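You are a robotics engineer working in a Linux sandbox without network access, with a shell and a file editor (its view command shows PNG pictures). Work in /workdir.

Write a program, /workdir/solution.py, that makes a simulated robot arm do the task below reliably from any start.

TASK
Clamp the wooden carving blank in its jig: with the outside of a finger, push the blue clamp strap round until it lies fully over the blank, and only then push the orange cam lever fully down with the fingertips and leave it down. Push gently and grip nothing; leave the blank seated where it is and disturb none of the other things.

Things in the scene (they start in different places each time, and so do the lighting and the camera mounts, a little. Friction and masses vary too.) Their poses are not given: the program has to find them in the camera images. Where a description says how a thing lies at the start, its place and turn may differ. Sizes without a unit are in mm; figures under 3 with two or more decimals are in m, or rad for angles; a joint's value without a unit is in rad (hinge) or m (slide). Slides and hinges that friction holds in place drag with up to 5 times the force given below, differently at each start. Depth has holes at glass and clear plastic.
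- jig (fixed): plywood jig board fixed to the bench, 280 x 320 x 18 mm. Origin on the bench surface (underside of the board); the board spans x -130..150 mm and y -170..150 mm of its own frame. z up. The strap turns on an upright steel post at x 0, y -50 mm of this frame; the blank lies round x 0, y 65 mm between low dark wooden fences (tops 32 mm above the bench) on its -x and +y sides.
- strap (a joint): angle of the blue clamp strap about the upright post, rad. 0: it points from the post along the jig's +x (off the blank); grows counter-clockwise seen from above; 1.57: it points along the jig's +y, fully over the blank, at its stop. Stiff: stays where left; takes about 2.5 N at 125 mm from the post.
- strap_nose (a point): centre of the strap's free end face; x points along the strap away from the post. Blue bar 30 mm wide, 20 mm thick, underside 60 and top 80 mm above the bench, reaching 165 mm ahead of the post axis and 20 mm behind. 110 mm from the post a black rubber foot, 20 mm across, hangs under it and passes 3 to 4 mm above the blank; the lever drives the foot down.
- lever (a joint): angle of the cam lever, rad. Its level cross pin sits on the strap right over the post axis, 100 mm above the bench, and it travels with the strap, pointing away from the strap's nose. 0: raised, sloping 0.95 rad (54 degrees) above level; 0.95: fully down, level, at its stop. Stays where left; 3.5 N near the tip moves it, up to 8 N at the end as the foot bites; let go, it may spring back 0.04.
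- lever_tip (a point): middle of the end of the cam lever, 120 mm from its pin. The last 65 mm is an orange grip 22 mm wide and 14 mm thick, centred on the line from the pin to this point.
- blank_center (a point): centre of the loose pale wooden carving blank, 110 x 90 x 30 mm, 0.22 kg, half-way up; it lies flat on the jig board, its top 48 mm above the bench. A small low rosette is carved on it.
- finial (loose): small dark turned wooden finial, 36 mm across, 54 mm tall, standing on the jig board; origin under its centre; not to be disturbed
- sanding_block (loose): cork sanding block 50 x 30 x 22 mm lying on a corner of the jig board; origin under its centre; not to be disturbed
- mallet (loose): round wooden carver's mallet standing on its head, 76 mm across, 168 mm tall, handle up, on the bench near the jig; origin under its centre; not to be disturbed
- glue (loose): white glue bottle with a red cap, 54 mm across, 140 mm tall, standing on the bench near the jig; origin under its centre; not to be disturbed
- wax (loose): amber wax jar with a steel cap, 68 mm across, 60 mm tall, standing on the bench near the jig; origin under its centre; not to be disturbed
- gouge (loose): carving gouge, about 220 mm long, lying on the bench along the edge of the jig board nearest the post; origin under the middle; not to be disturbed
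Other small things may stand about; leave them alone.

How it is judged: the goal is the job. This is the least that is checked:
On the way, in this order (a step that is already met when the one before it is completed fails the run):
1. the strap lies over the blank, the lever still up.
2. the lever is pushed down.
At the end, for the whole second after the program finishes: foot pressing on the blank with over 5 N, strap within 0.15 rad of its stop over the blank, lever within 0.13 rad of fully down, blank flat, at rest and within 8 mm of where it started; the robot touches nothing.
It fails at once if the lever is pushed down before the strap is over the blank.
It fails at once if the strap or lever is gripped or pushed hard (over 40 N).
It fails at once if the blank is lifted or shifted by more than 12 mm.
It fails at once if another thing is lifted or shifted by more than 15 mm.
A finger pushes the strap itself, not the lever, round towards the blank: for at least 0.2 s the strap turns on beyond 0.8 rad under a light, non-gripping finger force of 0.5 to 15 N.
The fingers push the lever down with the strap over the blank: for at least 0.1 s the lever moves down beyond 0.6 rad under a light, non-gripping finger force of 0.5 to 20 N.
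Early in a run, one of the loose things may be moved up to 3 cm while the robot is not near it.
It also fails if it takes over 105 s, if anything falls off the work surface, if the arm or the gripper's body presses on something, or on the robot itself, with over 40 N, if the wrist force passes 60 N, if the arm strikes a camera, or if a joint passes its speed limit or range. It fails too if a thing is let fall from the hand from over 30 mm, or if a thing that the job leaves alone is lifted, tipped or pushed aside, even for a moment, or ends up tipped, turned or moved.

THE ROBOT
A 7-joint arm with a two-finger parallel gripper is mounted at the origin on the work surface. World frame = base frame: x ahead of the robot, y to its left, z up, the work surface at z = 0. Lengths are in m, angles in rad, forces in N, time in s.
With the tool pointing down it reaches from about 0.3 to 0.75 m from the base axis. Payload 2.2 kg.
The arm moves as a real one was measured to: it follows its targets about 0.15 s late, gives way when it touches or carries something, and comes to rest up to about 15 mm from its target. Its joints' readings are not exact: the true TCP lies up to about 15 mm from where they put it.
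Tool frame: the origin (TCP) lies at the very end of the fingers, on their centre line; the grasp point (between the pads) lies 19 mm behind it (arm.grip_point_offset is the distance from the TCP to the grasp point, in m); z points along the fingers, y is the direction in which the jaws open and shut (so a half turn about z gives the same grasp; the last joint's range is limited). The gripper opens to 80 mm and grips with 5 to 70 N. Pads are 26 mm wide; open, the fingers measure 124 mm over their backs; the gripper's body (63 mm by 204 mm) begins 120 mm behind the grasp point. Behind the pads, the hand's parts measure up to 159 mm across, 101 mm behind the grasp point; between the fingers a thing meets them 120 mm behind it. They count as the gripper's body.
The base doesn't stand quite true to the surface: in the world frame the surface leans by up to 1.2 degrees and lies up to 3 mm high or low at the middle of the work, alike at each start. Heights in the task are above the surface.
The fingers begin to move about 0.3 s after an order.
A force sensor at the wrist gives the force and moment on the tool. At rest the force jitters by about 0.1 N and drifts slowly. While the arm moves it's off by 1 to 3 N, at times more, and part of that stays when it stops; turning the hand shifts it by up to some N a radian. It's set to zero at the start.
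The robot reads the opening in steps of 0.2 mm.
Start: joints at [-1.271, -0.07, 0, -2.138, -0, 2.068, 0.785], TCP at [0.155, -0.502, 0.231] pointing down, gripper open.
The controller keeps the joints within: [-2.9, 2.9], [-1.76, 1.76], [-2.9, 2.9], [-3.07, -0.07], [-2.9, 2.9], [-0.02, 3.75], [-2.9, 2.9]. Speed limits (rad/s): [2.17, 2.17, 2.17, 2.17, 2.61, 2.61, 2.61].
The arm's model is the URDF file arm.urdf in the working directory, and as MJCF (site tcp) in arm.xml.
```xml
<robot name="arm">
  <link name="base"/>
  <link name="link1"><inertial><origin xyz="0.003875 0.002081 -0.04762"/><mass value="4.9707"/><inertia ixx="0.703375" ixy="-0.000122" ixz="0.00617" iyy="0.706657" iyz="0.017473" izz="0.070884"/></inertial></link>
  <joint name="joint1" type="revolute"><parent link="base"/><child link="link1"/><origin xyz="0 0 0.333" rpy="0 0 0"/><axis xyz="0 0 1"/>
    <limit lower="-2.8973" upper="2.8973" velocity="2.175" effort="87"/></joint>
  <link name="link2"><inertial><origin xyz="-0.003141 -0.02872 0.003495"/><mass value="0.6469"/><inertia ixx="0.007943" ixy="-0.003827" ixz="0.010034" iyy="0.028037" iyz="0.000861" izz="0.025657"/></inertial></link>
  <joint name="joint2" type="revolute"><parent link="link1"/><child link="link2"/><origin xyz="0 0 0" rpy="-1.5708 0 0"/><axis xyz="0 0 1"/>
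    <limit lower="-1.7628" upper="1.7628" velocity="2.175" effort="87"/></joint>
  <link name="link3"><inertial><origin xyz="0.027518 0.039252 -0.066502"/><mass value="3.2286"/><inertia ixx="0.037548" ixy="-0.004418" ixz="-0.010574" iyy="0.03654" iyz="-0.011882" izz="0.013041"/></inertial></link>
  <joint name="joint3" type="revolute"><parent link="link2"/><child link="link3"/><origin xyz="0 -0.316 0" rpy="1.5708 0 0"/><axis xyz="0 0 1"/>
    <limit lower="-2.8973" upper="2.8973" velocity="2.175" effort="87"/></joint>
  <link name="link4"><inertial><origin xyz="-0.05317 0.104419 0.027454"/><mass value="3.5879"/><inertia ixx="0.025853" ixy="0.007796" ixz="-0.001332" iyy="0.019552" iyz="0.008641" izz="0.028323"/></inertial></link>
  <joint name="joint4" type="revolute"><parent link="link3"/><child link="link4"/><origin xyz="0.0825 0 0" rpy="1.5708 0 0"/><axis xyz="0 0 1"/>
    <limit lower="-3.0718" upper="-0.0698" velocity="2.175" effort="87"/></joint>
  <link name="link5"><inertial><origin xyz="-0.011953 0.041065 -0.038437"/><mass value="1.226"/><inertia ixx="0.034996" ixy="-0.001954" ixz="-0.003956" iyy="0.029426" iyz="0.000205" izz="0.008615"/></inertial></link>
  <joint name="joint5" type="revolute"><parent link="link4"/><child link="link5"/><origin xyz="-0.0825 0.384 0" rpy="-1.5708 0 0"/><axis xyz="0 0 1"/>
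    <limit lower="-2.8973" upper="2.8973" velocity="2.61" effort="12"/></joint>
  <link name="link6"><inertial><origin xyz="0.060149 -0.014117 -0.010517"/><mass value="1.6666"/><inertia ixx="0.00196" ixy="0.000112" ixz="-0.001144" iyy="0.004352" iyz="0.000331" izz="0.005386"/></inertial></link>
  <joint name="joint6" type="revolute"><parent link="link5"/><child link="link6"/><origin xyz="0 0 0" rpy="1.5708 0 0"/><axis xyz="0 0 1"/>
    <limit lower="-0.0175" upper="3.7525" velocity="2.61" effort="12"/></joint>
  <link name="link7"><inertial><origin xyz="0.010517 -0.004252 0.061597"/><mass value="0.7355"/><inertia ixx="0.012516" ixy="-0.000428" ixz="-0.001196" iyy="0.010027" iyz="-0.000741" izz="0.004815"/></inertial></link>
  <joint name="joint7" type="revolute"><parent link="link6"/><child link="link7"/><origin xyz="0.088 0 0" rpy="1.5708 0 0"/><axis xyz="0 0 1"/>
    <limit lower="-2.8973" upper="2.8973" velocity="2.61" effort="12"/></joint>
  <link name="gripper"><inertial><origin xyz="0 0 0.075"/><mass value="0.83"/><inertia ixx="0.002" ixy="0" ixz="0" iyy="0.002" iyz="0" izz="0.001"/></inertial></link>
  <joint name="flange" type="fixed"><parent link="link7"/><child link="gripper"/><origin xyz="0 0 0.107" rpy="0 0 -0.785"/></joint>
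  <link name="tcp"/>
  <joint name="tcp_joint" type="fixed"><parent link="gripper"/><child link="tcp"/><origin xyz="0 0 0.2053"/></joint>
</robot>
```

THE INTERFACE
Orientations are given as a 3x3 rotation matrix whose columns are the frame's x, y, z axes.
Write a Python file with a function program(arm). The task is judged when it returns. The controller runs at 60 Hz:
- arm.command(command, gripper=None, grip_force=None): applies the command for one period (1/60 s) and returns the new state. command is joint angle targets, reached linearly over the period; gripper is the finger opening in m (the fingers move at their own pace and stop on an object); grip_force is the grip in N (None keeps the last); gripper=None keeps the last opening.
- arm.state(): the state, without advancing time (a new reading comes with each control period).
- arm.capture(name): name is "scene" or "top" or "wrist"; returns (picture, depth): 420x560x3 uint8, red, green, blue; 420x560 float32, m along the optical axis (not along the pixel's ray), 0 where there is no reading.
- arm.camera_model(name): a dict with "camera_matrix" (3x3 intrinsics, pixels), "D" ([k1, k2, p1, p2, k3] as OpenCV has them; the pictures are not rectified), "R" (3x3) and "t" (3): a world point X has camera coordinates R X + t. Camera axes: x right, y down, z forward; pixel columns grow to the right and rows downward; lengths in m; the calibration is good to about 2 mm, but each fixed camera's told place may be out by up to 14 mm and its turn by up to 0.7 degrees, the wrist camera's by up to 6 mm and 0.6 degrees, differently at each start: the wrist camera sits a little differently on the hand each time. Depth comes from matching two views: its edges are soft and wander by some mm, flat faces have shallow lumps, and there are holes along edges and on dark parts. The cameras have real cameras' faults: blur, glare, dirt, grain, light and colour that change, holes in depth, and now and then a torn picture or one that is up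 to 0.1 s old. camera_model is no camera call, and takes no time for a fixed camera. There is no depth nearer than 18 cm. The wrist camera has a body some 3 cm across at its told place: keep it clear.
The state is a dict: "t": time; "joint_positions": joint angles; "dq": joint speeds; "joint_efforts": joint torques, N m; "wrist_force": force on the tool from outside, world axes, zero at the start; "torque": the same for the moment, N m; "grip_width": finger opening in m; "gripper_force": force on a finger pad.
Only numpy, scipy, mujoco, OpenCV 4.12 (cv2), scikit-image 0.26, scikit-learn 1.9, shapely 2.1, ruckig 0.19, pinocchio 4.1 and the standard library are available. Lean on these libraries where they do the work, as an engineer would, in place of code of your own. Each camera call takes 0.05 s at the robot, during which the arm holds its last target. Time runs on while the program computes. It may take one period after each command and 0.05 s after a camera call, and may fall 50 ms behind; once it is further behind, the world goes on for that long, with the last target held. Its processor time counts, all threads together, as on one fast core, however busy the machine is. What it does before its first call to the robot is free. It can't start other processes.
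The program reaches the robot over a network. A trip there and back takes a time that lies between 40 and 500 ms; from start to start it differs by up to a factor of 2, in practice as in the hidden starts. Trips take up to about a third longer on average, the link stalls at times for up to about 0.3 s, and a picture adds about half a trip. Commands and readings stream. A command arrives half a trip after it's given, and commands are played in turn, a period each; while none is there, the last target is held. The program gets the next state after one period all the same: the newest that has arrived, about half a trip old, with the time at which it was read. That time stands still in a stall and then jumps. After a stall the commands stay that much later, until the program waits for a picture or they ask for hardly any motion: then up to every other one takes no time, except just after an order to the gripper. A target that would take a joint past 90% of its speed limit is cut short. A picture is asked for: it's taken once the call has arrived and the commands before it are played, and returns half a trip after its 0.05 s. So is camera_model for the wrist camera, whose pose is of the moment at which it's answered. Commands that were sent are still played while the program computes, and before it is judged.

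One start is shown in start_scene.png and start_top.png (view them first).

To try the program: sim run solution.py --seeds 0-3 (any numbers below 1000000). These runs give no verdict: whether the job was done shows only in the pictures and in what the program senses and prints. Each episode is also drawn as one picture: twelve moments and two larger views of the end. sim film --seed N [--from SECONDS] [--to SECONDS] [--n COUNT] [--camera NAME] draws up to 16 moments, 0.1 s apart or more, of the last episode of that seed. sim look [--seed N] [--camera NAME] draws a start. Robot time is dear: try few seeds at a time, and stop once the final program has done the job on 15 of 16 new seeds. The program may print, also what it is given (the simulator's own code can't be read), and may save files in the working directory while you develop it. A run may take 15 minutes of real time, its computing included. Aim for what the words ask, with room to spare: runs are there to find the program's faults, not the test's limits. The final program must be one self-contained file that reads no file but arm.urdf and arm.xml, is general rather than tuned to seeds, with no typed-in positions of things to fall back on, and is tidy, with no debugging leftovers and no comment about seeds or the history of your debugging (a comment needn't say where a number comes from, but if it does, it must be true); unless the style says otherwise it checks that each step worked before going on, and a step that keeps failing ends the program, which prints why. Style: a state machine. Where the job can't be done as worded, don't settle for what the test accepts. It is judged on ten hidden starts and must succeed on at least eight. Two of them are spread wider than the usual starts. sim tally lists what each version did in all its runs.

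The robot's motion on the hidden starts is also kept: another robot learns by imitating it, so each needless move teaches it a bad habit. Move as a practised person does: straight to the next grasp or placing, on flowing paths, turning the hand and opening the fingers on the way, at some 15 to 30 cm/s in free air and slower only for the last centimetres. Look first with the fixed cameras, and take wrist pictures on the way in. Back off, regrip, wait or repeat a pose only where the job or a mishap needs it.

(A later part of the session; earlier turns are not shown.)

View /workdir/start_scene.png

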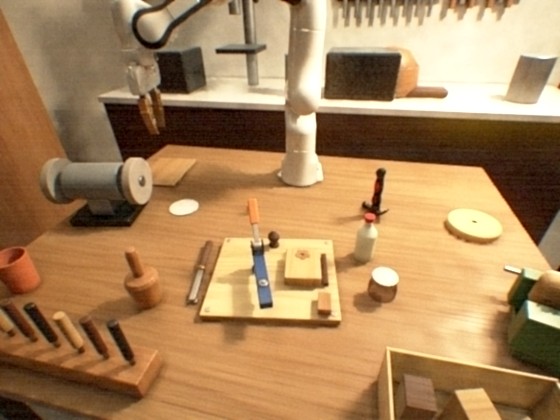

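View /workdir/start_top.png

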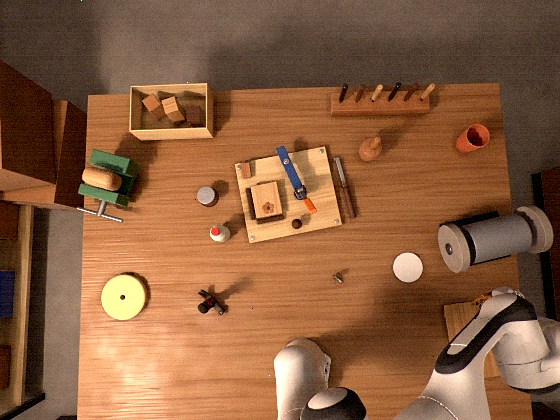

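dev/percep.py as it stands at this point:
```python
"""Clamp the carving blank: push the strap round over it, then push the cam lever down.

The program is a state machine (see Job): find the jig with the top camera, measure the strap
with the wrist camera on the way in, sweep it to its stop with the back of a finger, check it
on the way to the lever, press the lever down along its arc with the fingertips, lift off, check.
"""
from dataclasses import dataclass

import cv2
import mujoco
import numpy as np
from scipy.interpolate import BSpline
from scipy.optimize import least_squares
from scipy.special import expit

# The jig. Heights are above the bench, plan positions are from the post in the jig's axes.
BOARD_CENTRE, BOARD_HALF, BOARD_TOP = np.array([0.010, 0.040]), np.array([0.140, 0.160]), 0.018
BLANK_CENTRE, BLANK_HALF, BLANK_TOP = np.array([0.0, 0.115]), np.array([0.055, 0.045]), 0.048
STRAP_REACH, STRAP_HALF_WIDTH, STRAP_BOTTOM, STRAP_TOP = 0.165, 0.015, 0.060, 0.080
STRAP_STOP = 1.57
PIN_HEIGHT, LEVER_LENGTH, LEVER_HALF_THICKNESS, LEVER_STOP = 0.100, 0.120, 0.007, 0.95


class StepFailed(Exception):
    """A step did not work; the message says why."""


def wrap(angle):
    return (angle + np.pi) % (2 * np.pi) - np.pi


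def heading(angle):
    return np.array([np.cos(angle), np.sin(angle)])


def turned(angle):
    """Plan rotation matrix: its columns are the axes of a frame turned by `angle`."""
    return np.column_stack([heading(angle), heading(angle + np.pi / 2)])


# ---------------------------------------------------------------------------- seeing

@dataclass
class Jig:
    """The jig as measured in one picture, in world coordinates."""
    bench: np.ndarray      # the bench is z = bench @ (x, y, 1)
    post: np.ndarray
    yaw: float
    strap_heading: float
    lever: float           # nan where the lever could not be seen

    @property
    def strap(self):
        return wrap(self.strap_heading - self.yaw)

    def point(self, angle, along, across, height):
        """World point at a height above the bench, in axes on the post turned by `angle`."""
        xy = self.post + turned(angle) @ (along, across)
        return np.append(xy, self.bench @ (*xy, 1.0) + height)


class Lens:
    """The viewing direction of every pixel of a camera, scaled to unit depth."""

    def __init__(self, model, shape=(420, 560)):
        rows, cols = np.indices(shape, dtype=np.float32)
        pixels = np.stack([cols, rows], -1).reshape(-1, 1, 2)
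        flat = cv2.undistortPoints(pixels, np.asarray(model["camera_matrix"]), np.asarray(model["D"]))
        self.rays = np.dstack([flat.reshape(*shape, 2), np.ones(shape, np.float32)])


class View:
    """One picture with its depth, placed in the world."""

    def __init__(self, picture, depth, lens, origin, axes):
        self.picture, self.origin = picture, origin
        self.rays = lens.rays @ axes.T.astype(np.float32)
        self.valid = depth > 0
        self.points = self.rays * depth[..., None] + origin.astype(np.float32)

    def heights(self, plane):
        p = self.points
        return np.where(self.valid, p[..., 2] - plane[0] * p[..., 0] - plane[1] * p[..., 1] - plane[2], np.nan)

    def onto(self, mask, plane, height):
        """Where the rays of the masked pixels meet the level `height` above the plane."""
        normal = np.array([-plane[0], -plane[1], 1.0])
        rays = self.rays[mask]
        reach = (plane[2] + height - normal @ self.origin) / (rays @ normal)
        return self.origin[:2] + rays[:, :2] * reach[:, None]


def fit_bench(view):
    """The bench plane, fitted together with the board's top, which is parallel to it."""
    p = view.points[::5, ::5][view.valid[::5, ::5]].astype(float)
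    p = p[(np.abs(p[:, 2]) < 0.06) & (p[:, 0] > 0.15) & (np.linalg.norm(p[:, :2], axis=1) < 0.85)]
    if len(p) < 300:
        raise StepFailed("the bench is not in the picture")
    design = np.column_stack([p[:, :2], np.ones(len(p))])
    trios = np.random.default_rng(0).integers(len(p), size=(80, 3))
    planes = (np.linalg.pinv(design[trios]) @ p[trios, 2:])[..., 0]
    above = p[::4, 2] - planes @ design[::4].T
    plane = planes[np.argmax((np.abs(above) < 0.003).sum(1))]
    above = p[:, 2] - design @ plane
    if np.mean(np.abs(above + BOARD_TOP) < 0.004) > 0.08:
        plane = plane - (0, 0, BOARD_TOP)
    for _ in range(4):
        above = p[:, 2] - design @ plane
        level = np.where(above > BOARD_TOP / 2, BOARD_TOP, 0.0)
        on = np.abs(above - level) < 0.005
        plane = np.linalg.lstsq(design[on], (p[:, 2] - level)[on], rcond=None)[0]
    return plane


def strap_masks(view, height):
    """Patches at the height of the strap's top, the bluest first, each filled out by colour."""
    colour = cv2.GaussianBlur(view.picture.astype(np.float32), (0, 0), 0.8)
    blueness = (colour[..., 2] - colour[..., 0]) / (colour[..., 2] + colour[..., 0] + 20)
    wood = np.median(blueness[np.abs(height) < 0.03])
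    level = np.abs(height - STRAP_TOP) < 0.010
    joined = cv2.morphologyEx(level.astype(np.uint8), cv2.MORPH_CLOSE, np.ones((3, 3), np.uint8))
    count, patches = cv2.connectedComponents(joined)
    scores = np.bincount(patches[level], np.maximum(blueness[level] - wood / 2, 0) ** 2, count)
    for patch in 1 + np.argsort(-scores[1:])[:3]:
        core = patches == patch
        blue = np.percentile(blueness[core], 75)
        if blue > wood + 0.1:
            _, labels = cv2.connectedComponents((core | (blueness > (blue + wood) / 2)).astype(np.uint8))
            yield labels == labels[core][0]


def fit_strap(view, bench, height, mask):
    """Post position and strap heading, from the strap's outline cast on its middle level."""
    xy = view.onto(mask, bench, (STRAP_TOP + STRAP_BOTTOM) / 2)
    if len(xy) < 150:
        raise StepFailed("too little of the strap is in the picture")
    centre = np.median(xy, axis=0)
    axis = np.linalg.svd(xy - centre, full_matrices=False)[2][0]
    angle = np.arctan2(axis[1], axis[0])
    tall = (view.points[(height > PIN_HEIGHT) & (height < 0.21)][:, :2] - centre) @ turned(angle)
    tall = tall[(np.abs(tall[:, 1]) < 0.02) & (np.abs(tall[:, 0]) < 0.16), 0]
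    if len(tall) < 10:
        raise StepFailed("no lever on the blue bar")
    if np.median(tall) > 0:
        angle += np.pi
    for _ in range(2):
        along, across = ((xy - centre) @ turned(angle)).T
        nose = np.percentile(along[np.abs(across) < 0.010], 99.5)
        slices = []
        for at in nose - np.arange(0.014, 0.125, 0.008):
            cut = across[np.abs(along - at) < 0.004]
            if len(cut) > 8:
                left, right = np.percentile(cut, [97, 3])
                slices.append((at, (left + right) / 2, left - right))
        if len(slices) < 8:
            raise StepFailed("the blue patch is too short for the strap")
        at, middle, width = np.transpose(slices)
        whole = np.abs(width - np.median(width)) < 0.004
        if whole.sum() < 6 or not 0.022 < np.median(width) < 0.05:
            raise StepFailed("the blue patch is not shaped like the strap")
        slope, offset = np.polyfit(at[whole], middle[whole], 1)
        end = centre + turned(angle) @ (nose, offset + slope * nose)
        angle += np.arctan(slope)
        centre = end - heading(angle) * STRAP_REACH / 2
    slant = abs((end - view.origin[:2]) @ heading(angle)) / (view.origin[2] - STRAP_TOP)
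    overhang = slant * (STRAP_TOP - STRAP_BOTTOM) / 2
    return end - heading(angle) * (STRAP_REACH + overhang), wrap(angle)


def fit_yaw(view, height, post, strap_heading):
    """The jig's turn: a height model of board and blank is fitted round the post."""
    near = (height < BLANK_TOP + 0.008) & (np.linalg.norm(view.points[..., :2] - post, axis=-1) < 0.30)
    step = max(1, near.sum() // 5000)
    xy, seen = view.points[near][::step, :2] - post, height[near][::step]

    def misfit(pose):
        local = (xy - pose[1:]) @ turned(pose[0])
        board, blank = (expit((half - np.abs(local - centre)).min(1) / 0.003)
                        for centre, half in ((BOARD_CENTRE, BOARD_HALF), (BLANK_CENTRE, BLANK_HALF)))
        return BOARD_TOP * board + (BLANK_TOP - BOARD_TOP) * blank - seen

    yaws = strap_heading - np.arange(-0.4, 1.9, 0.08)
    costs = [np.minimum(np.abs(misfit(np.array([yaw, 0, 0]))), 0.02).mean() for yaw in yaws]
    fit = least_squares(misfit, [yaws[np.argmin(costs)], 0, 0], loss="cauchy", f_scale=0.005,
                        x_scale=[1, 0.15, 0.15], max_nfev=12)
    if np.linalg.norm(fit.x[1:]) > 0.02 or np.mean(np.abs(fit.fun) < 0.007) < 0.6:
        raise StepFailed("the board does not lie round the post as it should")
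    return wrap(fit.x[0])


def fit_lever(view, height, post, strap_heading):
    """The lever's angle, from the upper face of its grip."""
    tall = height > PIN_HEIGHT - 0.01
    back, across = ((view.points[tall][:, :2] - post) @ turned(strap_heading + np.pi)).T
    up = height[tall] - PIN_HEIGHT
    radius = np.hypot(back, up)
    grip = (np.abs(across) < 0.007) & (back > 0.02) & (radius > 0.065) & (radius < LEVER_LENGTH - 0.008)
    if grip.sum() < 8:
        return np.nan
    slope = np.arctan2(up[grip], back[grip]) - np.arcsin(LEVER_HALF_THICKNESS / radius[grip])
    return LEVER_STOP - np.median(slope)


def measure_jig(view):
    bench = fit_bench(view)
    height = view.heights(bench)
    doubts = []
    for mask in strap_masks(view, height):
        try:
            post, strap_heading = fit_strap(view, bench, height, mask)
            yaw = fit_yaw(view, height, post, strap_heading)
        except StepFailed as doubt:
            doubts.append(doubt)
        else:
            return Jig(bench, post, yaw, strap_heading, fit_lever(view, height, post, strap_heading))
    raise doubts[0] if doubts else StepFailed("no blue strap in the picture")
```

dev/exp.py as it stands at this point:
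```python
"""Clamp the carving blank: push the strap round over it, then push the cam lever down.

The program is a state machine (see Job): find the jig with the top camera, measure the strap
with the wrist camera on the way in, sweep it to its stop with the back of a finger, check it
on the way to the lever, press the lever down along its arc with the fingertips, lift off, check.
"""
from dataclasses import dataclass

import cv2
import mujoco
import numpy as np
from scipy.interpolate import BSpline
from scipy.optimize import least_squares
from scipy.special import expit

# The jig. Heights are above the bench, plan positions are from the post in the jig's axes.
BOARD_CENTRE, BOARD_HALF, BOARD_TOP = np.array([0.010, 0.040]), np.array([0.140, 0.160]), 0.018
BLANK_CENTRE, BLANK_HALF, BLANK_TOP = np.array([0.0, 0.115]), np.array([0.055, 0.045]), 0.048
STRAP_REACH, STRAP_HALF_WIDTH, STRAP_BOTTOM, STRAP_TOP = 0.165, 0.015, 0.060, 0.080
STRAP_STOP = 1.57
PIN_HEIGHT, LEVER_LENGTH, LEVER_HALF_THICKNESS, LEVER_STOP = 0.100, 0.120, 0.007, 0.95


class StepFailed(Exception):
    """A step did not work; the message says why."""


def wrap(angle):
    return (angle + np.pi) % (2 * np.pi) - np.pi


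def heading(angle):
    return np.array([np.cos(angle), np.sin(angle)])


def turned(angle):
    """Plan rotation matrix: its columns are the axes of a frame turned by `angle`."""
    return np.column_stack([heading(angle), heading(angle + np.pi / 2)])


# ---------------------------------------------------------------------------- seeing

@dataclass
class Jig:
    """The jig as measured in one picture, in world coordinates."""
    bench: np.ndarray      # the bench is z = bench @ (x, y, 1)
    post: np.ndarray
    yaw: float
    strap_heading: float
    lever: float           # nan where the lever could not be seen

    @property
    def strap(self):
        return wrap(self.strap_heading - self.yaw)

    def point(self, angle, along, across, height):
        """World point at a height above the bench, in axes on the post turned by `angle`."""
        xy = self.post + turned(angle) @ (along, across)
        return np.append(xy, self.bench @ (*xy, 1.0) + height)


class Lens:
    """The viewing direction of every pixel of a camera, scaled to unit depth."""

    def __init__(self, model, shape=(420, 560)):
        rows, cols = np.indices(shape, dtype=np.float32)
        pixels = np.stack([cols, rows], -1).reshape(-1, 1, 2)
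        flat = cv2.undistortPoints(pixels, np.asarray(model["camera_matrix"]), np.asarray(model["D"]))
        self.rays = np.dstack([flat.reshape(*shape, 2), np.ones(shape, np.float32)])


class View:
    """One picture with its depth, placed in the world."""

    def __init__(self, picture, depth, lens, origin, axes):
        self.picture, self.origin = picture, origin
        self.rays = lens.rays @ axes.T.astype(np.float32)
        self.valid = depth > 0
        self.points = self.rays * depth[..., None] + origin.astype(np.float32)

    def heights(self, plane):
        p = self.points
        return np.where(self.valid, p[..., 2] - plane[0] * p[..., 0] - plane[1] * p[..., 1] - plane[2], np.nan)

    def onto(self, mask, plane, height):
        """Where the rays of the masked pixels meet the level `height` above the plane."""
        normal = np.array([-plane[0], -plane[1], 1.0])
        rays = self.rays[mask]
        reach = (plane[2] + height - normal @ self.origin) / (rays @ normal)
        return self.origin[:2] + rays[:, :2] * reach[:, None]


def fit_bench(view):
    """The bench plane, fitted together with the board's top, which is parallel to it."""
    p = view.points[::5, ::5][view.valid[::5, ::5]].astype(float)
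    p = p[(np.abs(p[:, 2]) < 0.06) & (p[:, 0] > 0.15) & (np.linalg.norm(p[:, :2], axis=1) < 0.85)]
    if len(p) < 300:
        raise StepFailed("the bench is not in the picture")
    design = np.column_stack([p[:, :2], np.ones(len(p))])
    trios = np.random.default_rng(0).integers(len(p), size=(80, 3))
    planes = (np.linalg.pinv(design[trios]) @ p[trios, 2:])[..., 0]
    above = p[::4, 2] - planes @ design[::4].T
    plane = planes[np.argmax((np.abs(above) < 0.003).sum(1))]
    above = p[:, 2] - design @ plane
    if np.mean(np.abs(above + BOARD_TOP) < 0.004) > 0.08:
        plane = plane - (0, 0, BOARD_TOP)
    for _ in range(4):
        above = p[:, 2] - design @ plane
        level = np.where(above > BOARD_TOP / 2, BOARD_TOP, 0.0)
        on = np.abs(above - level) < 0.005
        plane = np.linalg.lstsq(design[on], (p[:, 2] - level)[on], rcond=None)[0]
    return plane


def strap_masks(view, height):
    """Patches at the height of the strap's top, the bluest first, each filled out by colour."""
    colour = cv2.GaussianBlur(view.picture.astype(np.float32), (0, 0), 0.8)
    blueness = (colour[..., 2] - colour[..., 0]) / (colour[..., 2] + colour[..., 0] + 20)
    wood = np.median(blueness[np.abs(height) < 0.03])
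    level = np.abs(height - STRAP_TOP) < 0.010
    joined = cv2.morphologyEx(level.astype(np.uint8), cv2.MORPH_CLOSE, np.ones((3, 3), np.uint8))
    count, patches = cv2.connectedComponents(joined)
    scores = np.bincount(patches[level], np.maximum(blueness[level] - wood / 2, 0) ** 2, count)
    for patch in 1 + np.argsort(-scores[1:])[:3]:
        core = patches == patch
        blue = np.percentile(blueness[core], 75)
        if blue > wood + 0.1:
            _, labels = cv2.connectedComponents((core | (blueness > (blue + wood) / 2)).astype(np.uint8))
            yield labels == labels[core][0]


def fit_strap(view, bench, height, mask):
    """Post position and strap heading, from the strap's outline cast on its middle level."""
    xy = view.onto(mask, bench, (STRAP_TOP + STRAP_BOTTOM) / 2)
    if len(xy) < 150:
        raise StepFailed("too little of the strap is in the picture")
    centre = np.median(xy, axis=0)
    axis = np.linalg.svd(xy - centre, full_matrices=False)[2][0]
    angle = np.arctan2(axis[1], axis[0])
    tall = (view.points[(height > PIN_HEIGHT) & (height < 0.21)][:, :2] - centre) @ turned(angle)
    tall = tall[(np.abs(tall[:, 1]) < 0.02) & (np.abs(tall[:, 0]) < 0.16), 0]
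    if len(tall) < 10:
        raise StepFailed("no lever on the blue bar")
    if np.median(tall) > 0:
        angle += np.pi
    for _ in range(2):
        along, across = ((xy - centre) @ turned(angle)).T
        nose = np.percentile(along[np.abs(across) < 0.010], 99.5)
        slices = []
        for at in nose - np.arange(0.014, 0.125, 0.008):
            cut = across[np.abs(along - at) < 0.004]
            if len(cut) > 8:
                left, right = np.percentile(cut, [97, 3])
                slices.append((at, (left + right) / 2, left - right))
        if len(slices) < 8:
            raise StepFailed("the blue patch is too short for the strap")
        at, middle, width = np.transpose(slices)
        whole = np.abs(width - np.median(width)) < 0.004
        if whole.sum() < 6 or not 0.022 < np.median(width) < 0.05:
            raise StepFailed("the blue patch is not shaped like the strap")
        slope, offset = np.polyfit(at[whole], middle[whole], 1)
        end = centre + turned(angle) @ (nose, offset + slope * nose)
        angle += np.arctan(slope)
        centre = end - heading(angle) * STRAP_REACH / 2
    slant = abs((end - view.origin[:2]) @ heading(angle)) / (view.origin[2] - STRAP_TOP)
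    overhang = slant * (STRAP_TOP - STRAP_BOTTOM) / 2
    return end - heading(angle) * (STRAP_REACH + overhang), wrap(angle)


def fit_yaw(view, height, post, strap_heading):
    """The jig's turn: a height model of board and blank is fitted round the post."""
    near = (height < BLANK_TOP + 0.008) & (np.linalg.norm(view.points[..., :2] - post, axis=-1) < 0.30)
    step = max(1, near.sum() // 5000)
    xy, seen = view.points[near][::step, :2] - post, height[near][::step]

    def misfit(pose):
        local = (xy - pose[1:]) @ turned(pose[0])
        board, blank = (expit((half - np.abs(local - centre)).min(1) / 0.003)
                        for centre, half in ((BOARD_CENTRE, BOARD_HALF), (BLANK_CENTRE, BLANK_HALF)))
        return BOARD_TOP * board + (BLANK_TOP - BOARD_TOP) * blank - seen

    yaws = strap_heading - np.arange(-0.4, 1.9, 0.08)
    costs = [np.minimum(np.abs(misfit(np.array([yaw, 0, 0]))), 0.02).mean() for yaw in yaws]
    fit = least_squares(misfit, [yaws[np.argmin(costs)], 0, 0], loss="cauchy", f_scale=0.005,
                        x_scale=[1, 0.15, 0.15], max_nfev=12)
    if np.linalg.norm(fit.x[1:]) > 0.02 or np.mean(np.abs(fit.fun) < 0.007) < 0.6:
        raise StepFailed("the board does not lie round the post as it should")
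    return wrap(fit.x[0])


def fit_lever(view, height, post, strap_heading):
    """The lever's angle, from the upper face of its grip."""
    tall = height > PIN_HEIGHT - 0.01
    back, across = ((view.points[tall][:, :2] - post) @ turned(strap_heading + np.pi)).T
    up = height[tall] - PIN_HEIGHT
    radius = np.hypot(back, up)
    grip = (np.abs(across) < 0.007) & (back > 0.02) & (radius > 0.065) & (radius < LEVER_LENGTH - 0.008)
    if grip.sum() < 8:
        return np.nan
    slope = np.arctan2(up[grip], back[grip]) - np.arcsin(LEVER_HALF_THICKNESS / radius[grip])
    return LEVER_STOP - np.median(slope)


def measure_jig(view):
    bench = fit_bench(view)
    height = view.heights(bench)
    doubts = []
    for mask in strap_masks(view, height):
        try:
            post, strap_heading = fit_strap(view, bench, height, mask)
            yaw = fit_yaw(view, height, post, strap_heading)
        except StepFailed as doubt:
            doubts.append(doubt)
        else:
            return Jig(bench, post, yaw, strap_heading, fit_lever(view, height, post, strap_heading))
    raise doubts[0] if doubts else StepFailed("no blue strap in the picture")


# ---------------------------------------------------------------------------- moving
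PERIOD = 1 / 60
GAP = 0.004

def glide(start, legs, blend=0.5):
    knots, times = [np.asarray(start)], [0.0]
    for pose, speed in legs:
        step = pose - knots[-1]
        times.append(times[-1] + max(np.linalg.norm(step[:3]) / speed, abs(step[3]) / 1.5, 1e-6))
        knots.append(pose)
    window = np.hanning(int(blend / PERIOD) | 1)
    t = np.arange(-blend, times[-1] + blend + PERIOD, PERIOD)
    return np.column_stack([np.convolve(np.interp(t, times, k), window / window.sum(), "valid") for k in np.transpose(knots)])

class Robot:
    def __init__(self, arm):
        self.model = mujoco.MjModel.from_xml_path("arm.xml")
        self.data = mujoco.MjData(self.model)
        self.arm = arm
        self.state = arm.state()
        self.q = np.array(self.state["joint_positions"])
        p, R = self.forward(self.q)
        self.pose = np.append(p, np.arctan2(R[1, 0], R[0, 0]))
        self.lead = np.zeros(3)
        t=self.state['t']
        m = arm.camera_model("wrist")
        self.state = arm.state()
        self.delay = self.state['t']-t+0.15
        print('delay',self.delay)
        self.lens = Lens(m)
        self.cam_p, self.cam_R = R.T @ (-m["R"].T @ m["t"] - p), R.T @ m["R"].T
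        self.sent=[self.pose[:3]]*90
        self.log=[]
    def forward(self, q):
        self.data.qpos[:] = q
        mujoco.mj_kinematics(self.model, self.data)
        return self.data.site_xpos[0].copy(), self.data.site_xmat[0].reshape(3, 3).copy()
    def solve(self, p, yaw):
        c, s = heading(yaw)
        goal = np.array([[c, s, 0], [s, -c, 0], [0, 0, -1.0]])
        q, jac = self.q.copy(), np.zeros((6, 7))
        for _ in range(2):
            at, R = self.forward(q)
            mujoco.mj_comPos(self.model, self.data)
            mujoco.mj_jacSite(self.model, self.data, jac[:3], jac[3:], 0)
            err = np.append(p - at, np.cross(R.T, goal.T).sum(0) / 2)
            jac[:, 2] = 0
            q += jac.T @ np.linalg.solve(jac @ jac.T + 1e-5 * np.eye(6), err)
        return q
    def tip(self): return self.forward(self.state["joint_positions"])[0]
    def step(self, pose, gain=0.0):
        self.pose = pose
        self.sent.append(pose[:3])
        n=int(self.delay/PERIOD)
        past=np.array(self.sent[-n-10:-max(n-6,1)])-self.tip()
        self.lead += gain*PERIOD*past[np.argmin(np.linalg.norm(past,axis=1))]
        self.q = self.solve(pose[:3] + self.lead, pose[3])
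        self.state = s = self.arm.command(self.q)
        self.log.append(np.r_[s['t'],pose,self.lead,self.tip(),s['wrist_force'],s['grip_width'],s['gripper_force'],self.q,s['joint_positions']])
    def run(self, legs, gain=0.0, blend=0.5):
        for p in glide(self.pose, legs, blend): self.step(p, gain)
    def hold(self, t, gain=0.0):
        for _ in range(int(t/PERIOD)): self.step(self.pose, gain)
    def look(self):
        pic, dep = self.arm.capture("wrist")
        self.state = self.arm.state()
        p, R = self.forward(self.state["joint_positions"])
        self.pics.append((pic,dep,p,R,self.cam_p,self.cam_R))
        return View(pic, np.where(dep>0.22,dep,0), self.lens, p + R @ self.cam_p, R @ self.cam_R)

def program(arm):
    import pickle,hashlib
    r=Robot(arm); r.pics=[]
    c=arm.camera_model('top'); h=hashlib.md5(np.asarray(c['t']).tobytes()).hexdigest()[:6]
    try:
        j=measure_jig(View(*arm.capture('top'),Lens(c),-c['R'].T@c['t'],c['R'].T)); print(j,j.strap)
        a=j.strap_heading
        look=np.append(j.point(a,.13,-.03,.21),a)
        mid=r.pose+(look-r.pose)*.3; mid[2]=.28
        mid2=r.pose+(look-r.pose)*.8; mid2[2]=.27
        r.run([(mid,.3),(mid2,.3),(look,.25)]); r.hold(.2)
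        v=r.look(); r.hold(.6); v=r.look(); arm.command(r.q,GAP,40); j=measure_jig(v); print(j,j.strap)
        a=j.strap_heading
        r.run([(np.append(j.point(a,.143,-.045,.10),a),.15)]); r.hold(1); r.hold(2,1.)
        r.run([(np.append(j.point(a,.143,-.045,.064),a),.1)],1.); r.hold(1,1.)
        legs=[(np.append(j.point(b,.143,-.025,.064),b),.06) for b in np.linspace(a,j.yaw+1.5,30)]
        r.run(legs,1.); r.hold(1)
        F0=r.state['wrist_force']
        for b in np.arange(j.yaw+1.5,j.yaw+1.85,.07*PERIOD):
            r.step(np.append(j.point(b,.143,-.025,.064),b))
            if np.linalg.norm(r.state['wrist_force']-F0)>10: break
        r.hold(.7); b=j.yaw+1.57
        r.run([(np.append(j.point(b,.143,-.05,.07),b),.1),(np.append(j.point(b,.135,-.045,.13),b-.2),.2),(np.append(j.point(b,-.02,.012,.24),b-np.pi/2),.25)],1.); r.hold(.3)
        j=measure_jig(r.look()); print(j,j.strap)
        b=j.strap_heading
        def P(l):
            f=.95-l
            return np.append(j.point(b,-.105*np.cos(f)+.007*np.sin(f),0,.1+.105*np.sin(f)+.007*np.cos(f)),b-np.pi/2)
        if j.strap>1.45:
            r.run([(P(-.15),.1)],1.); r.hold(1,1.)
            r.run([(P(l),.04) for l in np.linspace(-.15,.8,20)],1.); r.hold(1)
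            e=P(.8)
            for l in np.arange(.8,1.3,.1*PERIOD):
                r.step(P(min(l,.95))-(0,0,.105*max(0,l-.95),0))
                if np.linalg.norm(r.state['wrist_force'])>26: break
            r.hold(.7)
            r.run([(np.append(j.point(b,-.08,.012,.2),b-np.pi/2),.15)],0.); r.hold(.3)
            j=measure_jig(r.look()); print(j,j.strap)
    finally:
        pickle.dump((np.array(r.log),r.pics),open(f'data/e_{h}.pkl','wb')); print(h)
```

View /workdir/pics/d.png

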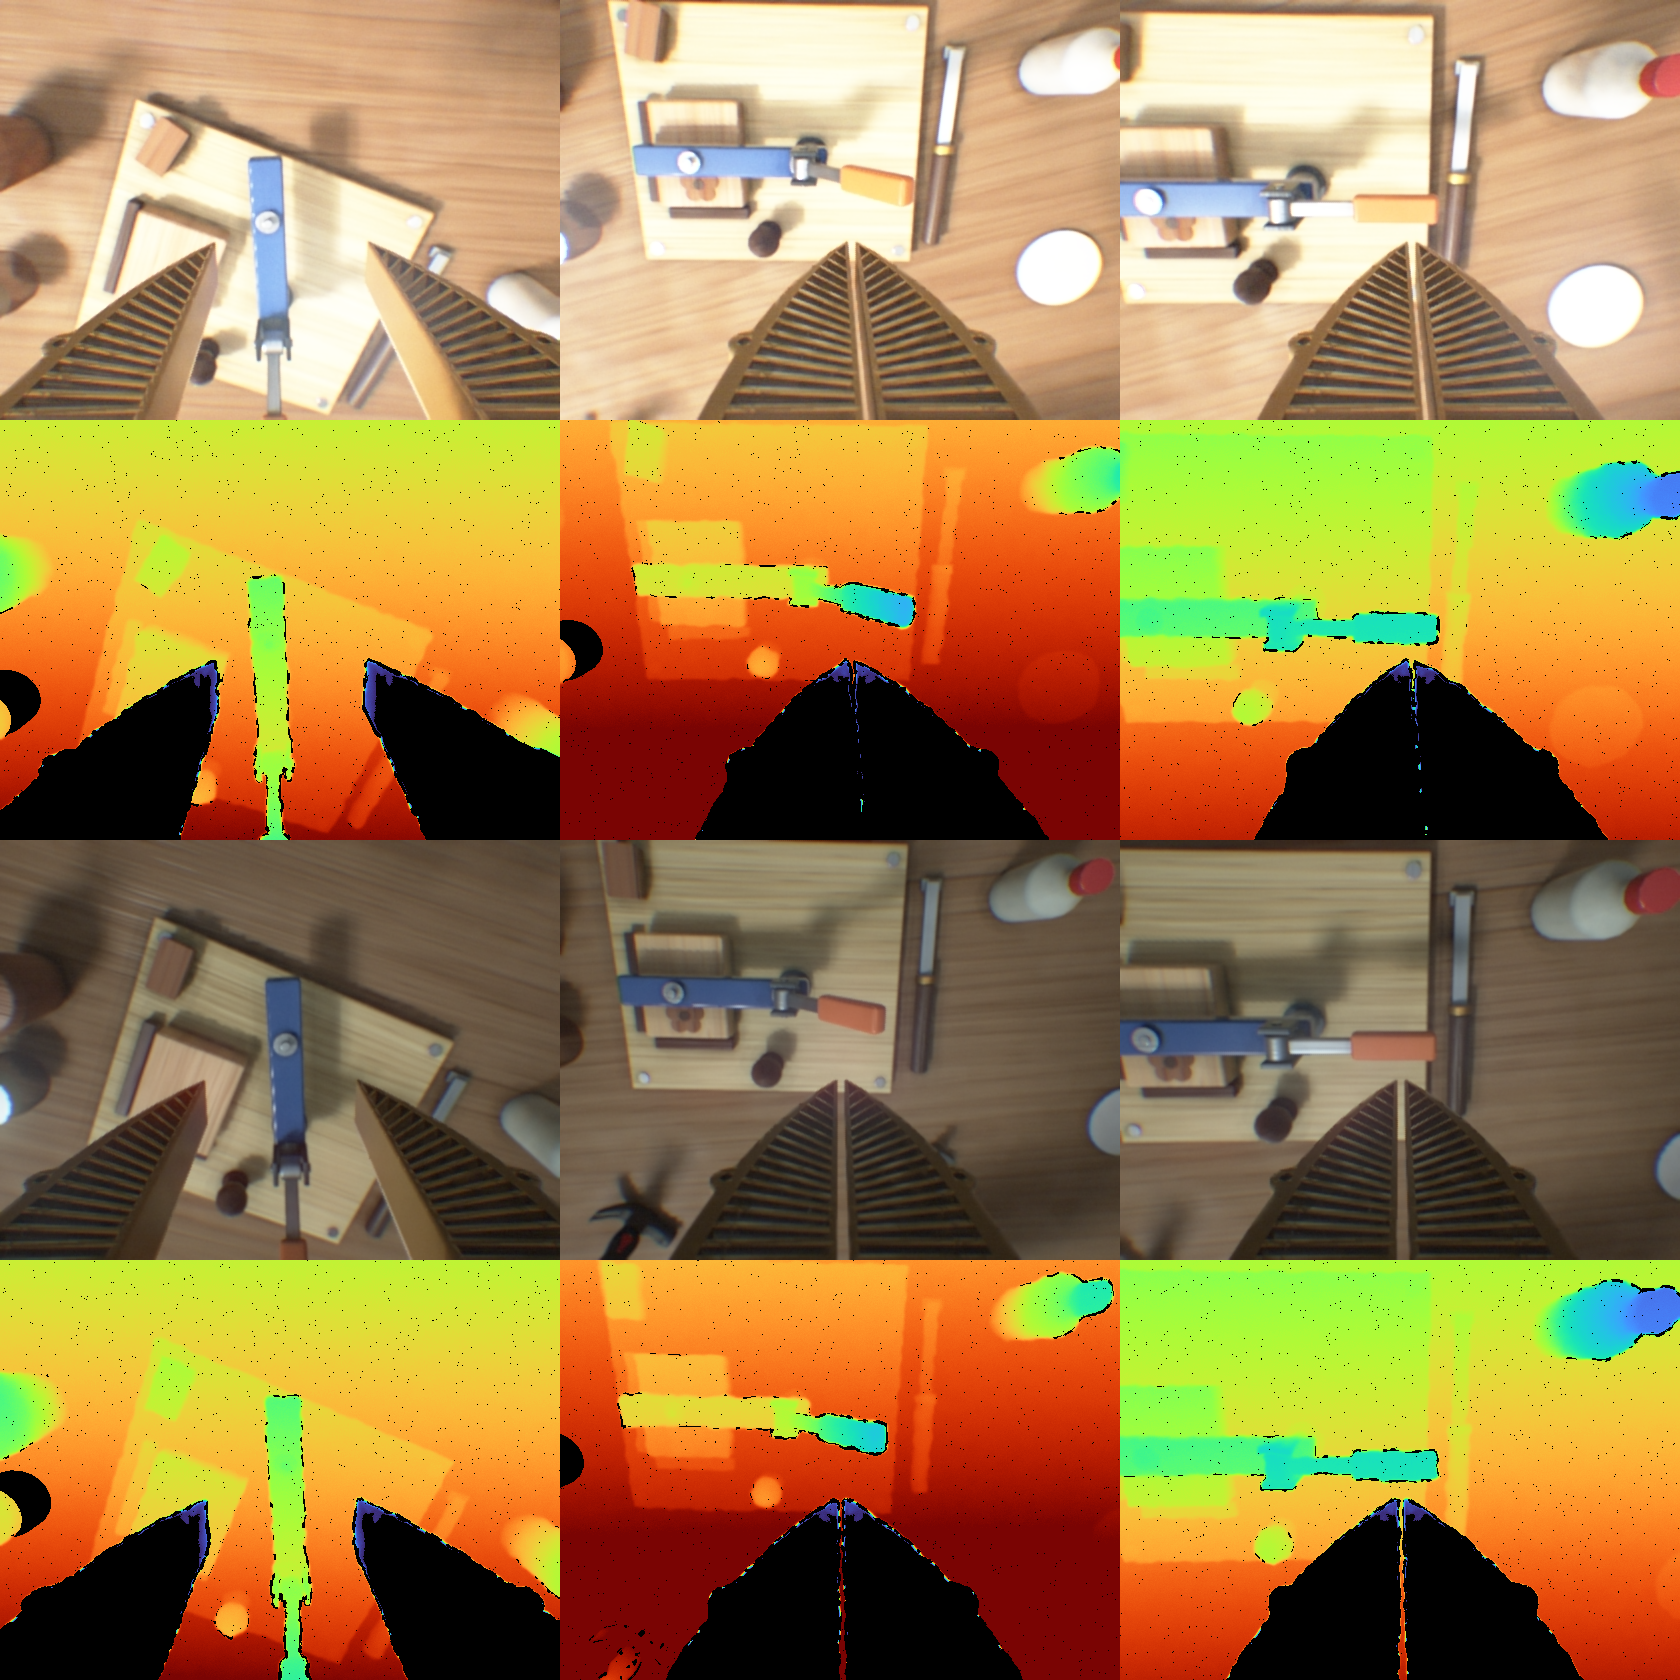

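```bash
cd /workdir; python3 - <<'E'
s=open('dev/percep.py').read()
s=s.replace("from dataclasses import dataclass\n","from collections import deque\nfrom dataclasses import dataclass\n").replace("from scipy.interpolate import BSpline\n","")
s=s.replace('''STRAP_STOP = 1.57
PIN_HEIGHT, LEVER_LENGTH, LEVER_HALF_THICKNESS, LEVER_STOP = 0.100, 0.120, 0.007, 0.95
''','''STRAP_STOP = 1.57
PIN_HEIGHT, LEVER_LENGTH, LEVER_HALF_THICKNESS, LEVER_STOP = 0.100, 0.120, 0.007, 0.95

# The hand.
PERIOD = 1 / 60
BLEND = 0.45             # s over which changes of speed and direction are spread
FREE_SPEED, TURN_SPEED = 0.27, 1.5
FINGER_GAP = 0.004       # all but shut, so that the pads feel only what they push
FINGER_DEPTH = 0.22      # nearer than this, the wrist camera sees only the fingers
LOAD_LIMIT = 28.0        # N; no push goes on past this

# The job.
CRUISE_HEIGHT = 0.27     # clears the raised lever and the things on the bench
LOOK_REACH = 0.69        # furthest from the base at which the hand stops to look
SWEEP_ALONG, SWEEP_HEIGHT = 0.140, 0.062   # fingertips near the nose, well above the blank
SWEEP_ACROSS = -0.029    # TCP from the strap's centre line when the finger's back touches
PRESS_RADIUS = 0.103     # fingertips on the lever's grip, from the pin
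DONE_WITHIN = 0.09       # rad from its stop at which the strap or the lever counts as home
TRIES = 3
''').replace("STRAP_REACH, STRAP_HALF_WIDTH, STRAP_BOTTOM, STRAP_TOP = 0.165, 0.015, 0.060, 0.080","STRAP_REACH, STRAP_BOTTOM, STRAP_TOP = 0.165, 0.060, 0.080")
s=s.replace('''def measure_jig(view):
''','''def measure_jig(view, known_post=None):
    """The jig in one view. With `known_post`, the strap's nose need not be in the picture."""
''').replace('''            yaw = fit_yaw(view''','''            post = post if known_post is None else known_post
            yaw = fit_yaw(view''')
s+='''

# ---------------------------------------------------------------------------- moving

@dataclass
class Arc:
    """The circle on which the fingertips push a hinged part to its stop.

    Places on it are given by `travel`, the path length from the stop, negative before it.
    """
    centre: np.ndarray
    outward: np.ndarray    # from the centre to the TCP at the stop
    onward: np.ndarray     # direction of the push at the stop
    yaw: float             # the hand's at the stop
    turning: bool          # whether the hand turns with the part
    speed: float
    give: float            # m/N that the arm yields along the push
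    slack: float           # m that the target must pass the stop to bear lightly on it

    def __post_init__(self):
        self.radius = np.linalg.norm(self.outward)
        self.axes = np.column_stack([self.outward / self.radius, self.onward,
                                     np.cross(self.outward / self.radius, self.onward)])

    def pose(self, travel, trim=(0.0, 0.0)):
        """Hand pose, trimmed outward and along the axis. Past the stop the path runs straight."""
        angle = min(travel, 0.0) / self.radius
        local = np.append((self.radius + trim[0]) * heading(angle) + (0, max(travel, 0.0)), trim[1])
        return np.append(self.centre + self.axes @ local, self.yaw + self.turning * angle)

    def locate(self, point):
        """Travel of a point, and how far it lies off the circle, outward and along the axis."""
        x, y, z = np.linalg.solve(self.axes, point - self.centre)
        return self.radius * np.arctan2(y, x), np.array([np.hypot(x, y) - self.radius, z])


def strap_arc(jig):
    """The back of a finger lies flat on the strap's side all the way round."""
    stop = jig.yaw + STRAP_STOP
    centre = jig.point(stop, 0, 0, SWEEP_HEIGHT)
    outward = jig.point(stop, SWEEP_ALONG, SWEEP_ACROSS, SWEEP_HEIGHT) - centre
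    onward = jig.point(stop, -SWEEP_ACROSS, SWEEP_ALONG, SWEEP_HEIGHT) - centre
    return Arc(centre, outward, onward / np.linalg.norm(onward), stop,
               turning=True, speed=0.10, give=0.0018, slack=0.012)


def lever_arc(jig):
    """The fingertips' edges lie across the lever's grip all the way down."""
    back = jig.strap_heading + np.pi
    centre = jig.point(back, 0, 0, PIN_HEIGHT)
    outward = jig.point(back, PRESS_RADIUS, 0, PIN_HEIGHT + LEVER_HALF_THICKNESS) - centre
    onward = jig.point(back, LEVER_HALF_THICKNESS, 0, PIN_HEIGHT - PRESS_RADIUS) - centre
    return Arc(centre, outward, onward / np.linalg.norm(onward), jig.yaw + jig.strap - np.pi / 2,
               turning=False, speed=0.08, give=0.0008, slack=0.017)


class Robot:
    """Streams poses (x, y, z, yaw) of the downward hand, smoothed so that moves flow together."""

    def __init__(self, arm):
        self.model = mujoco.MjModel.from_xml_path("arm.xml")
        self.data = mujoco.MjData(self.model)
        self.arm = arm
        self.state = arm.state()
        self.joints = np.array(self.state["joint_positions"])
        tip, axes = self.forward(self.joints)
        self.pose = np.append(tip, np.arctan2(axes[1, 0], axes[0, 0]))
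        self.weights = np.hanning(round(BLEND / PERIOD))
        self.weights /= self.weights.sum()
        self.recent = deque([self.pose] * len(self.weights), maxlen=len(self.weights))
        camera = arm.camera_model("wrist")
        origin, camera_axes = self.placing(camera)
        self.wrist_lens = Lens(camera)
        self.wrist_origin, self.wrist_axes = axes.T @ (origin - tip), axes.T @ camera_axes

    @staticmethod
    def placing(camera):
        axes = np.transpose(camera["R"])
        return -axes @ camera["t"], axes

    def forward(self, joints):
        self.data.qpos[:] = joints
        mujoco.mj_kinematics(self.model, self.data)
        return self.data.site_xpos[0].copy(), self.data.site_xmat[0].reshape(3, 3).copy()

    def inverse(self, pose):
        """Joint angles for a pose near the last one, with the elbow kept upright."""
        c, s = heading(pose[3])
        wanted = np.array([[c, s, 0], [s, -c, 0], [0, 0, -1.0]])
        joints, jacobian = self.joints.copy(), np.zeros((6, 7))
        for _ in range(2):
            tip, axes = self.forward(joints)
            mujoco.mj_comPos(self.model, self.data)
            mujoco.mj_jacSite(self.model, self.data, jacobian[:3], jacobian[3:], 0)
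            jacobian[:, 2] = 0
            error = np.append(pose[:3] - tip, np.cross(axes.T, wanted.T).sum(0) / 2)
            joints += jacobian.T @ np.linalg.solve(jacobian @ jacobian.T + 1e-3 * np.eye(6), error)
        low, high = self.model.jnt_range.T
        joints = np.clip(joints, self.joints - 1.7 * PERIOD, self.joints + 1.7 * PERIOD)
        return np.clip(joints, low + 0.08, high - 0.08)

    @property
    def tip(self):
        return self.forward(self.state["joint_positions"])[0]

    @property
    def load(self):
        """Force on the fingers, N. The pad reading is half of it, and does not drift."""
        return 2 * self.state["gripper_force"]

    def step(self, pose):
        self.pose = pose
        self.recent.append(pose)
        self.joints = self.inverse(self.weights @ np.array(self.recent))
        self.state = self.arm.command(self.joints)

    def move(self, pose, speed=FREE_SPEED):
        """Head for a pose in a straight line; the next move takes over without a stop."""
        way = pose - self.pose
        duration = max(np.linalg.norm(way[:3]) / speed, abs(way[3]) / TURN_SPEED)
        for between in np.linspace(self.pose, pose, int(duration / PERIOD) + 2)[1:]:
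            self.step(between)

    def settle(self):
        for _ in range(round((BLEND + 0.15) / PERIOD)):
            self.step(self.pose)

    def shut_fingers(self):
        self.state = self.arm.command(self.joints, gripper=FINGER_GAP, grip_force=40)

    def look(self, name):
        picture, depth = self.arm.capture(name)
        self.state = self.arm.state()
        if name != "wrist":
            camera = self.arm.camera_model(name)
            return View(picture, depth, Lens(camera), *self.placing(camera))
        tip, axes = self.forward(self.state["joint_positions"])
        return View(picture, np.where(depth > FINGER_DEPTH, depth, 0), self.wrist_lens,
                    tip + axes @ self.wrist_origin, axes @ self.wrist_axes)

    def push(self, arc, travel):
        """Push along the arc from `travel` until the part is felt to stand; returns the load.

        Readings come late, so the target runs only as far past the stop as the arm's give calls
        for, and creeps further only if the stop has not been felt a while after that.
        """
        trim, extra, waited, speed = np.zeros(2), 0.0, 0.0, arc.speed / 2
        furthest, drag = -np.inf, 0.0
        while extra < 0.025 and self.load < LOAD_LIMIT:
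            reached, off = arc.locate(self.tip)
            if reached > furthest + 0.001:
                furthest, drag = reached, self.load
            if reached > -0.012 and self.load > drag + 2.5:
                break
            if np.linalg.norm(self.state["wrist_force"]) > LOAD_LIMIT + 5:
                break
            if np.abs(off).max() < 0.015 and (arc.turning or self.load < 0.5):
                trim = np.clip(trim - 0.8 * PERIOD * off, -0.012, 0.012)
            left = arc.slack + arc.give * drag + extra - travel
            if left < 0.002:
                waited += PERIOD
            if waited > 0.9:
                extra += 0.010 * PERIOD
            speed = min(speed + 0.1 * PERIOD, arc.speed)
            travel += np.clip(5 * left, 0, speed) * PERIOD
            self.step(arc.pose(travel, trim))
        return self.load


# ---------------------------------------------------------------------------- the job

class Job:
    """The state machine: each state is a method that returns the next one, None at the end."""

    def __init__(self, arm):
        self.robot = Robot(arm)
        self.jig = None
        self.sweeps = self.presses = 0

    def run(self):
        state = self.survey
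        while state:
            try:
                state = state()
            except StepFailed as why:
                print(f"gave up in {state.__name__}: {why}")
                return
        print("done: the strap is over the blank and the lever is down")

    def report(self, text):
        print(f"{self.robot.state['t']:5.1f} s  {text}")

    def measure(self, cameras, known_post=None, first_view=None):
        """Measure the jig with the first of the cameras whose picture makes sense."""
        for name in cameras:
            view, first_view = first_view or self.robot.look(name), None
            try:
                jig = measure_jig(view, known_post)
                if self.jig and (np.linalg.norm(jig.post - self.jig.post) > 0.06
                                 or abs(wrap(jig.yaw - self.jig.yaw)) > 0.12):
                    raise StepFailed("the jig is not where it was seen before")
                if self.sweeps and np.isnan(jig.lever):
                    raise StepFailed("the lever's grip is not in the picture")
            except StepFailed as why:
                self.report(f"{name} picture is of no use: {why}")
            else:
                self.jig = jig
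                self.report(f"{name} camera: strap {jig.strap:.2f} rad, lever {jig.lever:.2f} rad")
                return
        raise StepFailed("the jig could not be measured")

    def by_strap(self, along, across, height, turn=0.0):
        """A hand pose in the axes of the strap as it was last seen."""
        angle = self.jig.yaw + self.jig.strap
        return np.append(self.jig.point(angle, along, across, height), angle + turn)

    def survey(self):
        self.measure(("top", "scene") * 2)
        return self.approach_strap

    def approach_strap(self):
        """Arch over the bench to above the strap's nose and see it between the open fingers."""
        start, goal = self.robot.pose, self.by_strap(0.125, -0.018, 0.215)
        goal[:2] *= min(1.0, LOOK_REACH / np.linalg.norm(goal[:2]))
        for share in (0.2, 0.8):
            via = start + share * (goal - start)
            via[2] = CRUISE_HEIGHT
            self.robot.move(via)
        self.robot.move(goal, 0.2)
        self.robot.settle()
        self.measure(("wrist",) * TRIES)
        self.robot.shut_fingers()
        return self.sweep_strap

    def sweep_strap(self):
        """Dip in beside the strap, push it round to its stop, and ease off upwards."""
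        if self.sweeps == TRIES:
            raise StepFailed(f"the strap stays at {self.jig.strap:.2f} rad")
        if self.jig.lever > 0.4:
            raise StepFailed("the lever is not up, so the foot would drag the blank")
        self.sweeps += 1
        arc = strap_arc(self.jig)
        travel = arc.radius * (self.jig.strap - STRAP_STOP) - 0.015
        self.robot.move(arc.pose(travel, (0, 0.05)), 0.16)
        self.robot.move(arc.pose(travel, (0, 0.0)), 0.10)
        load = self.robot.push(arc, travel)
        self.report(f"strap pushed, {load:.0f} N at the end")
        self.robot.move(arc.pose(-0.012, (0, 0.008)), 0.15)
        self.robot.move(arc.pose(-0.012, (-0.01, 0.06)), 0.2)
        return self.check_strap

    def check_strap(self):
        """Swing across to above the lever, from where strap and lever are both in view."""
        stop = self.jig.yaw + STRAP_STOP
        self.robot.move(np.append(self.jig.point(stop, -0.02, 0, 0.24), stop - np.pi / 2), 0.22)
        self.robot.settle()
        self.measure(("wrist",) * TRIES)
        return self.press_lever if self.jig.strap > STRAP_STOP - DONE_WITHIN else self.sweep_strap

    def press_lever(self):
        """Meet the lever's grip, follow it down to its stop, and lift off."""
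        if self.presses == TRIES:
            raise StepFailed(f"the lever stays at {self.jig.lever:.2f} rad")
        self.presses += 1
        arc = lever_arc(self.jig)
        travel = arc.radius * (self.jig.lever - LEVER_STOP) - 0.022
        self.robot.move(arc.pose(travel), 0.12)
        load = self.robot.push(arc, travel)
        self.report(f"lever pushed, {load:.0f} N at the end")
        self.robot.move(arc.pose(-0.008), 0.15)
        self.robot.move(self.by_strap(-0.08, 0, 0.20, -np.pi / 2), 0.2)
        return self.check_lever

    def check_lever(self):
        self.robot.settle()
        self.measure(("wrist",) * TRIES, self.jig.post)
        if self.jig.strap < STRAP_STOP - DONE_WITHIN:
            raise StepFailed(f"the strap slipped back to {self.jig.strap:.2f} rad")
        return None if self.jig.lever > LEVER_STOP - DONE_WITHIN else self.press_lever


def program(arm):
    Job(arm).run()
'''
s=s.replace("known_post=None, first_view=None","known_post=None").replace("            view, first_view = first_view or self.robot.look(name), None\n","").replace("jig = measure_jig(view, known_post)","jig = measure_jig(self.robot.look(name), known_post)")
open('solution.py','w').write(s)
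E
cat > dev/logtail.py <<'E'

import pickle,hashlib
LOG=[];PICS=[];ARCS=[]
_step=Robot.step
def step(self,pose):
    _step(self,pose);s=self.state
    LOG.append(np.r_[s['t'],pose,self.weights@np.array(self.recent),self.tip,s['wrist_force'],s['grip_width'],self.load,len(ARCS),getattr(self,'inpush',0)])
Robot.step=step
_look=Robot.look
def look(self,n):
    v=_look(self,n);PICS.append((n,v.__dict__,self.state));return v
Robot.look=look
_push=Robot.push
def push(self,arc,t):
    ARCS.append(arc.__dict__);self.inpush=1;r=_push(self,arc,t);self.inpush=0;return r
Robot.push=push
def program(arm):
    h=hashlib.md5(np.asarray(arm.camera_model('top')['t']).tobytes()).hexdigest()[:6]
    try: Job(arm).run()
    finally: pickle.dump((np.array(LOG),PICS,ARCS),open(f'data/r_{h}.pkl','wb'));print(h)
E
cat > dev/an.py <<'E'
import sys,pickle;sys.path.insert(0,'.')
from solution import *
np.set_printoptions(precision=1,suppress=True,linewidth=200)
for h in sys.argv[2:]:
    L,P,A=pickle.load(open(f'data/r_{h}.pkl','rb'));print('==',h)
    for n,v,s in P: print(n,'dq max %.3f'%abs(s['dq']).max(),end='; ')
    print()
    for k,a in enumerate(A):
        arc=Arc.__new__(Arc);arc.__dict__=a
        I=np.where((L[:,17]==k+1)&(L[:,18]==1))[0]
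        if sys.argv[1]=='v':
          for l in L[I[0]-24:I[-1]+70:12]:
            c,co=arc.locate(l[5:8]);m,mo=arc.locate(l[9:12])
            print('%.2f cmd %.0f'%(l[0],c*1e3),co*1e3,'tip %.1f'%(m*1e3),mo*1e3,'F',l[12:15],'w %.0f load %.1f'%(l[15]*1e3,l[16]),int(l[18]))
        S=L[I[0]:I[-1]+60];T=[arc.locate(l[9:12]) for l in S];m=np.array([t[0] for t in T]);o=np.array([t[1] for t in T]);c=S[:,16]>.5
        mid=c&(m>-.04)&(m<-.012)&(S[:,18]==1)
        print('arc',k,'dur %.1f'%(len(I)/60),'stop at %.1f'%(m.max()*1e3),'drag %.1f peak %.1f'%(np.median(S[mid,16]),S[:,16].max()),'first contact %.0f'%(m[c][0]*1e3),'radial',np.percentile(o[c&(S[:,18]==1),0],[0,100])*1e3,'side',np.percentile(o[c&(S[:,18]==1),1],[0,100])*1e3)
E
cat solution.py dev/logtail.py > dev/exp.py; sim run dev/exp.py --seeds 2-4
```

```text
seed 2: ran (19.47 s, 0.56 s of it while the program computed)
  peaks (forces smoothed over 0.04 s; joint_speed as a share of its limit): {'wrist_N': 17.48, 'joint_speed': 0.46}
  printed:
      1.1 s  top camera: strap 0.38 rad, lever 0.11 rad
      5.5 s  wrist camera: strap 0.37 rad, lever 0.07 rad
      9.8 s  strap pushed, 9 N at the end
     12.6 s  wrist camera: strap 1.56 rad, lever 0.05 rad
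     15.7 s  lever pushed, 18 N at the end
     17.6 s  wrist camera: strap 1.56 rad, lever 0.93 rad
    done: the strap is over the blank and the lever is down
    874665
seed 3: ran (20.77 s, 0.55 s of it while the program computed)
  peaks (forces smoothed over 0.04 s; joint_speed as a share of its limit): {'wrist_N': 14.79, 'joint_speed': 0.47}
  printed:
      1.0 s  top camera: strap 0.53 rad, lever 0.06 rad
      5.4 s  wrist camera: strap 0.52 rad, lever 0.04 rad
     11.0 s  strap pushed, 11 N at the end
     13.9 s  wrist camera: strap 1.56 rad, lever 0.02 rad
     17.1 s  lever pushed, 14 N at the end
     19.1 s  wrist camera: strap 1.56 rad, lever 0.94 rad
    done: the strap is over the blank and the lever is down
    a70829
seed 4: ran (19.02 s, 0.57 s of it while the program computed)
  peaks (forces smoothed over 0.04 s; joint_speed as a share of its limit): {'wrist_N': 21.23, 'joint_speed': 0.49}
  printed:
      0.7 s  top camera: strap 0.35 rad, lever 0.05 rad
      4.7 s  wrist camera: strap 0.34 rad, lever 0.04 rad
      9.8 s  strap pushed, 15 N at the end
     12.5 s  wrist camera: strap 1.56 rad, lever 0.02 rad
     15.5 s  lever pushed, 11 N at the end
     17.4 s  wrist camera: strap 1.57 rad, lever 0.94 rad
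    done: the strap is over the blank and the lever is down
    85c859
seed 2 drawn, picture: /workdir/pics/film_17_2.png
seed 3 drawn, picture: /workdir/pics/film_17_3.png
seed 4 drawn, picture: /workdir/pics/film_17_4.png
3 run
```

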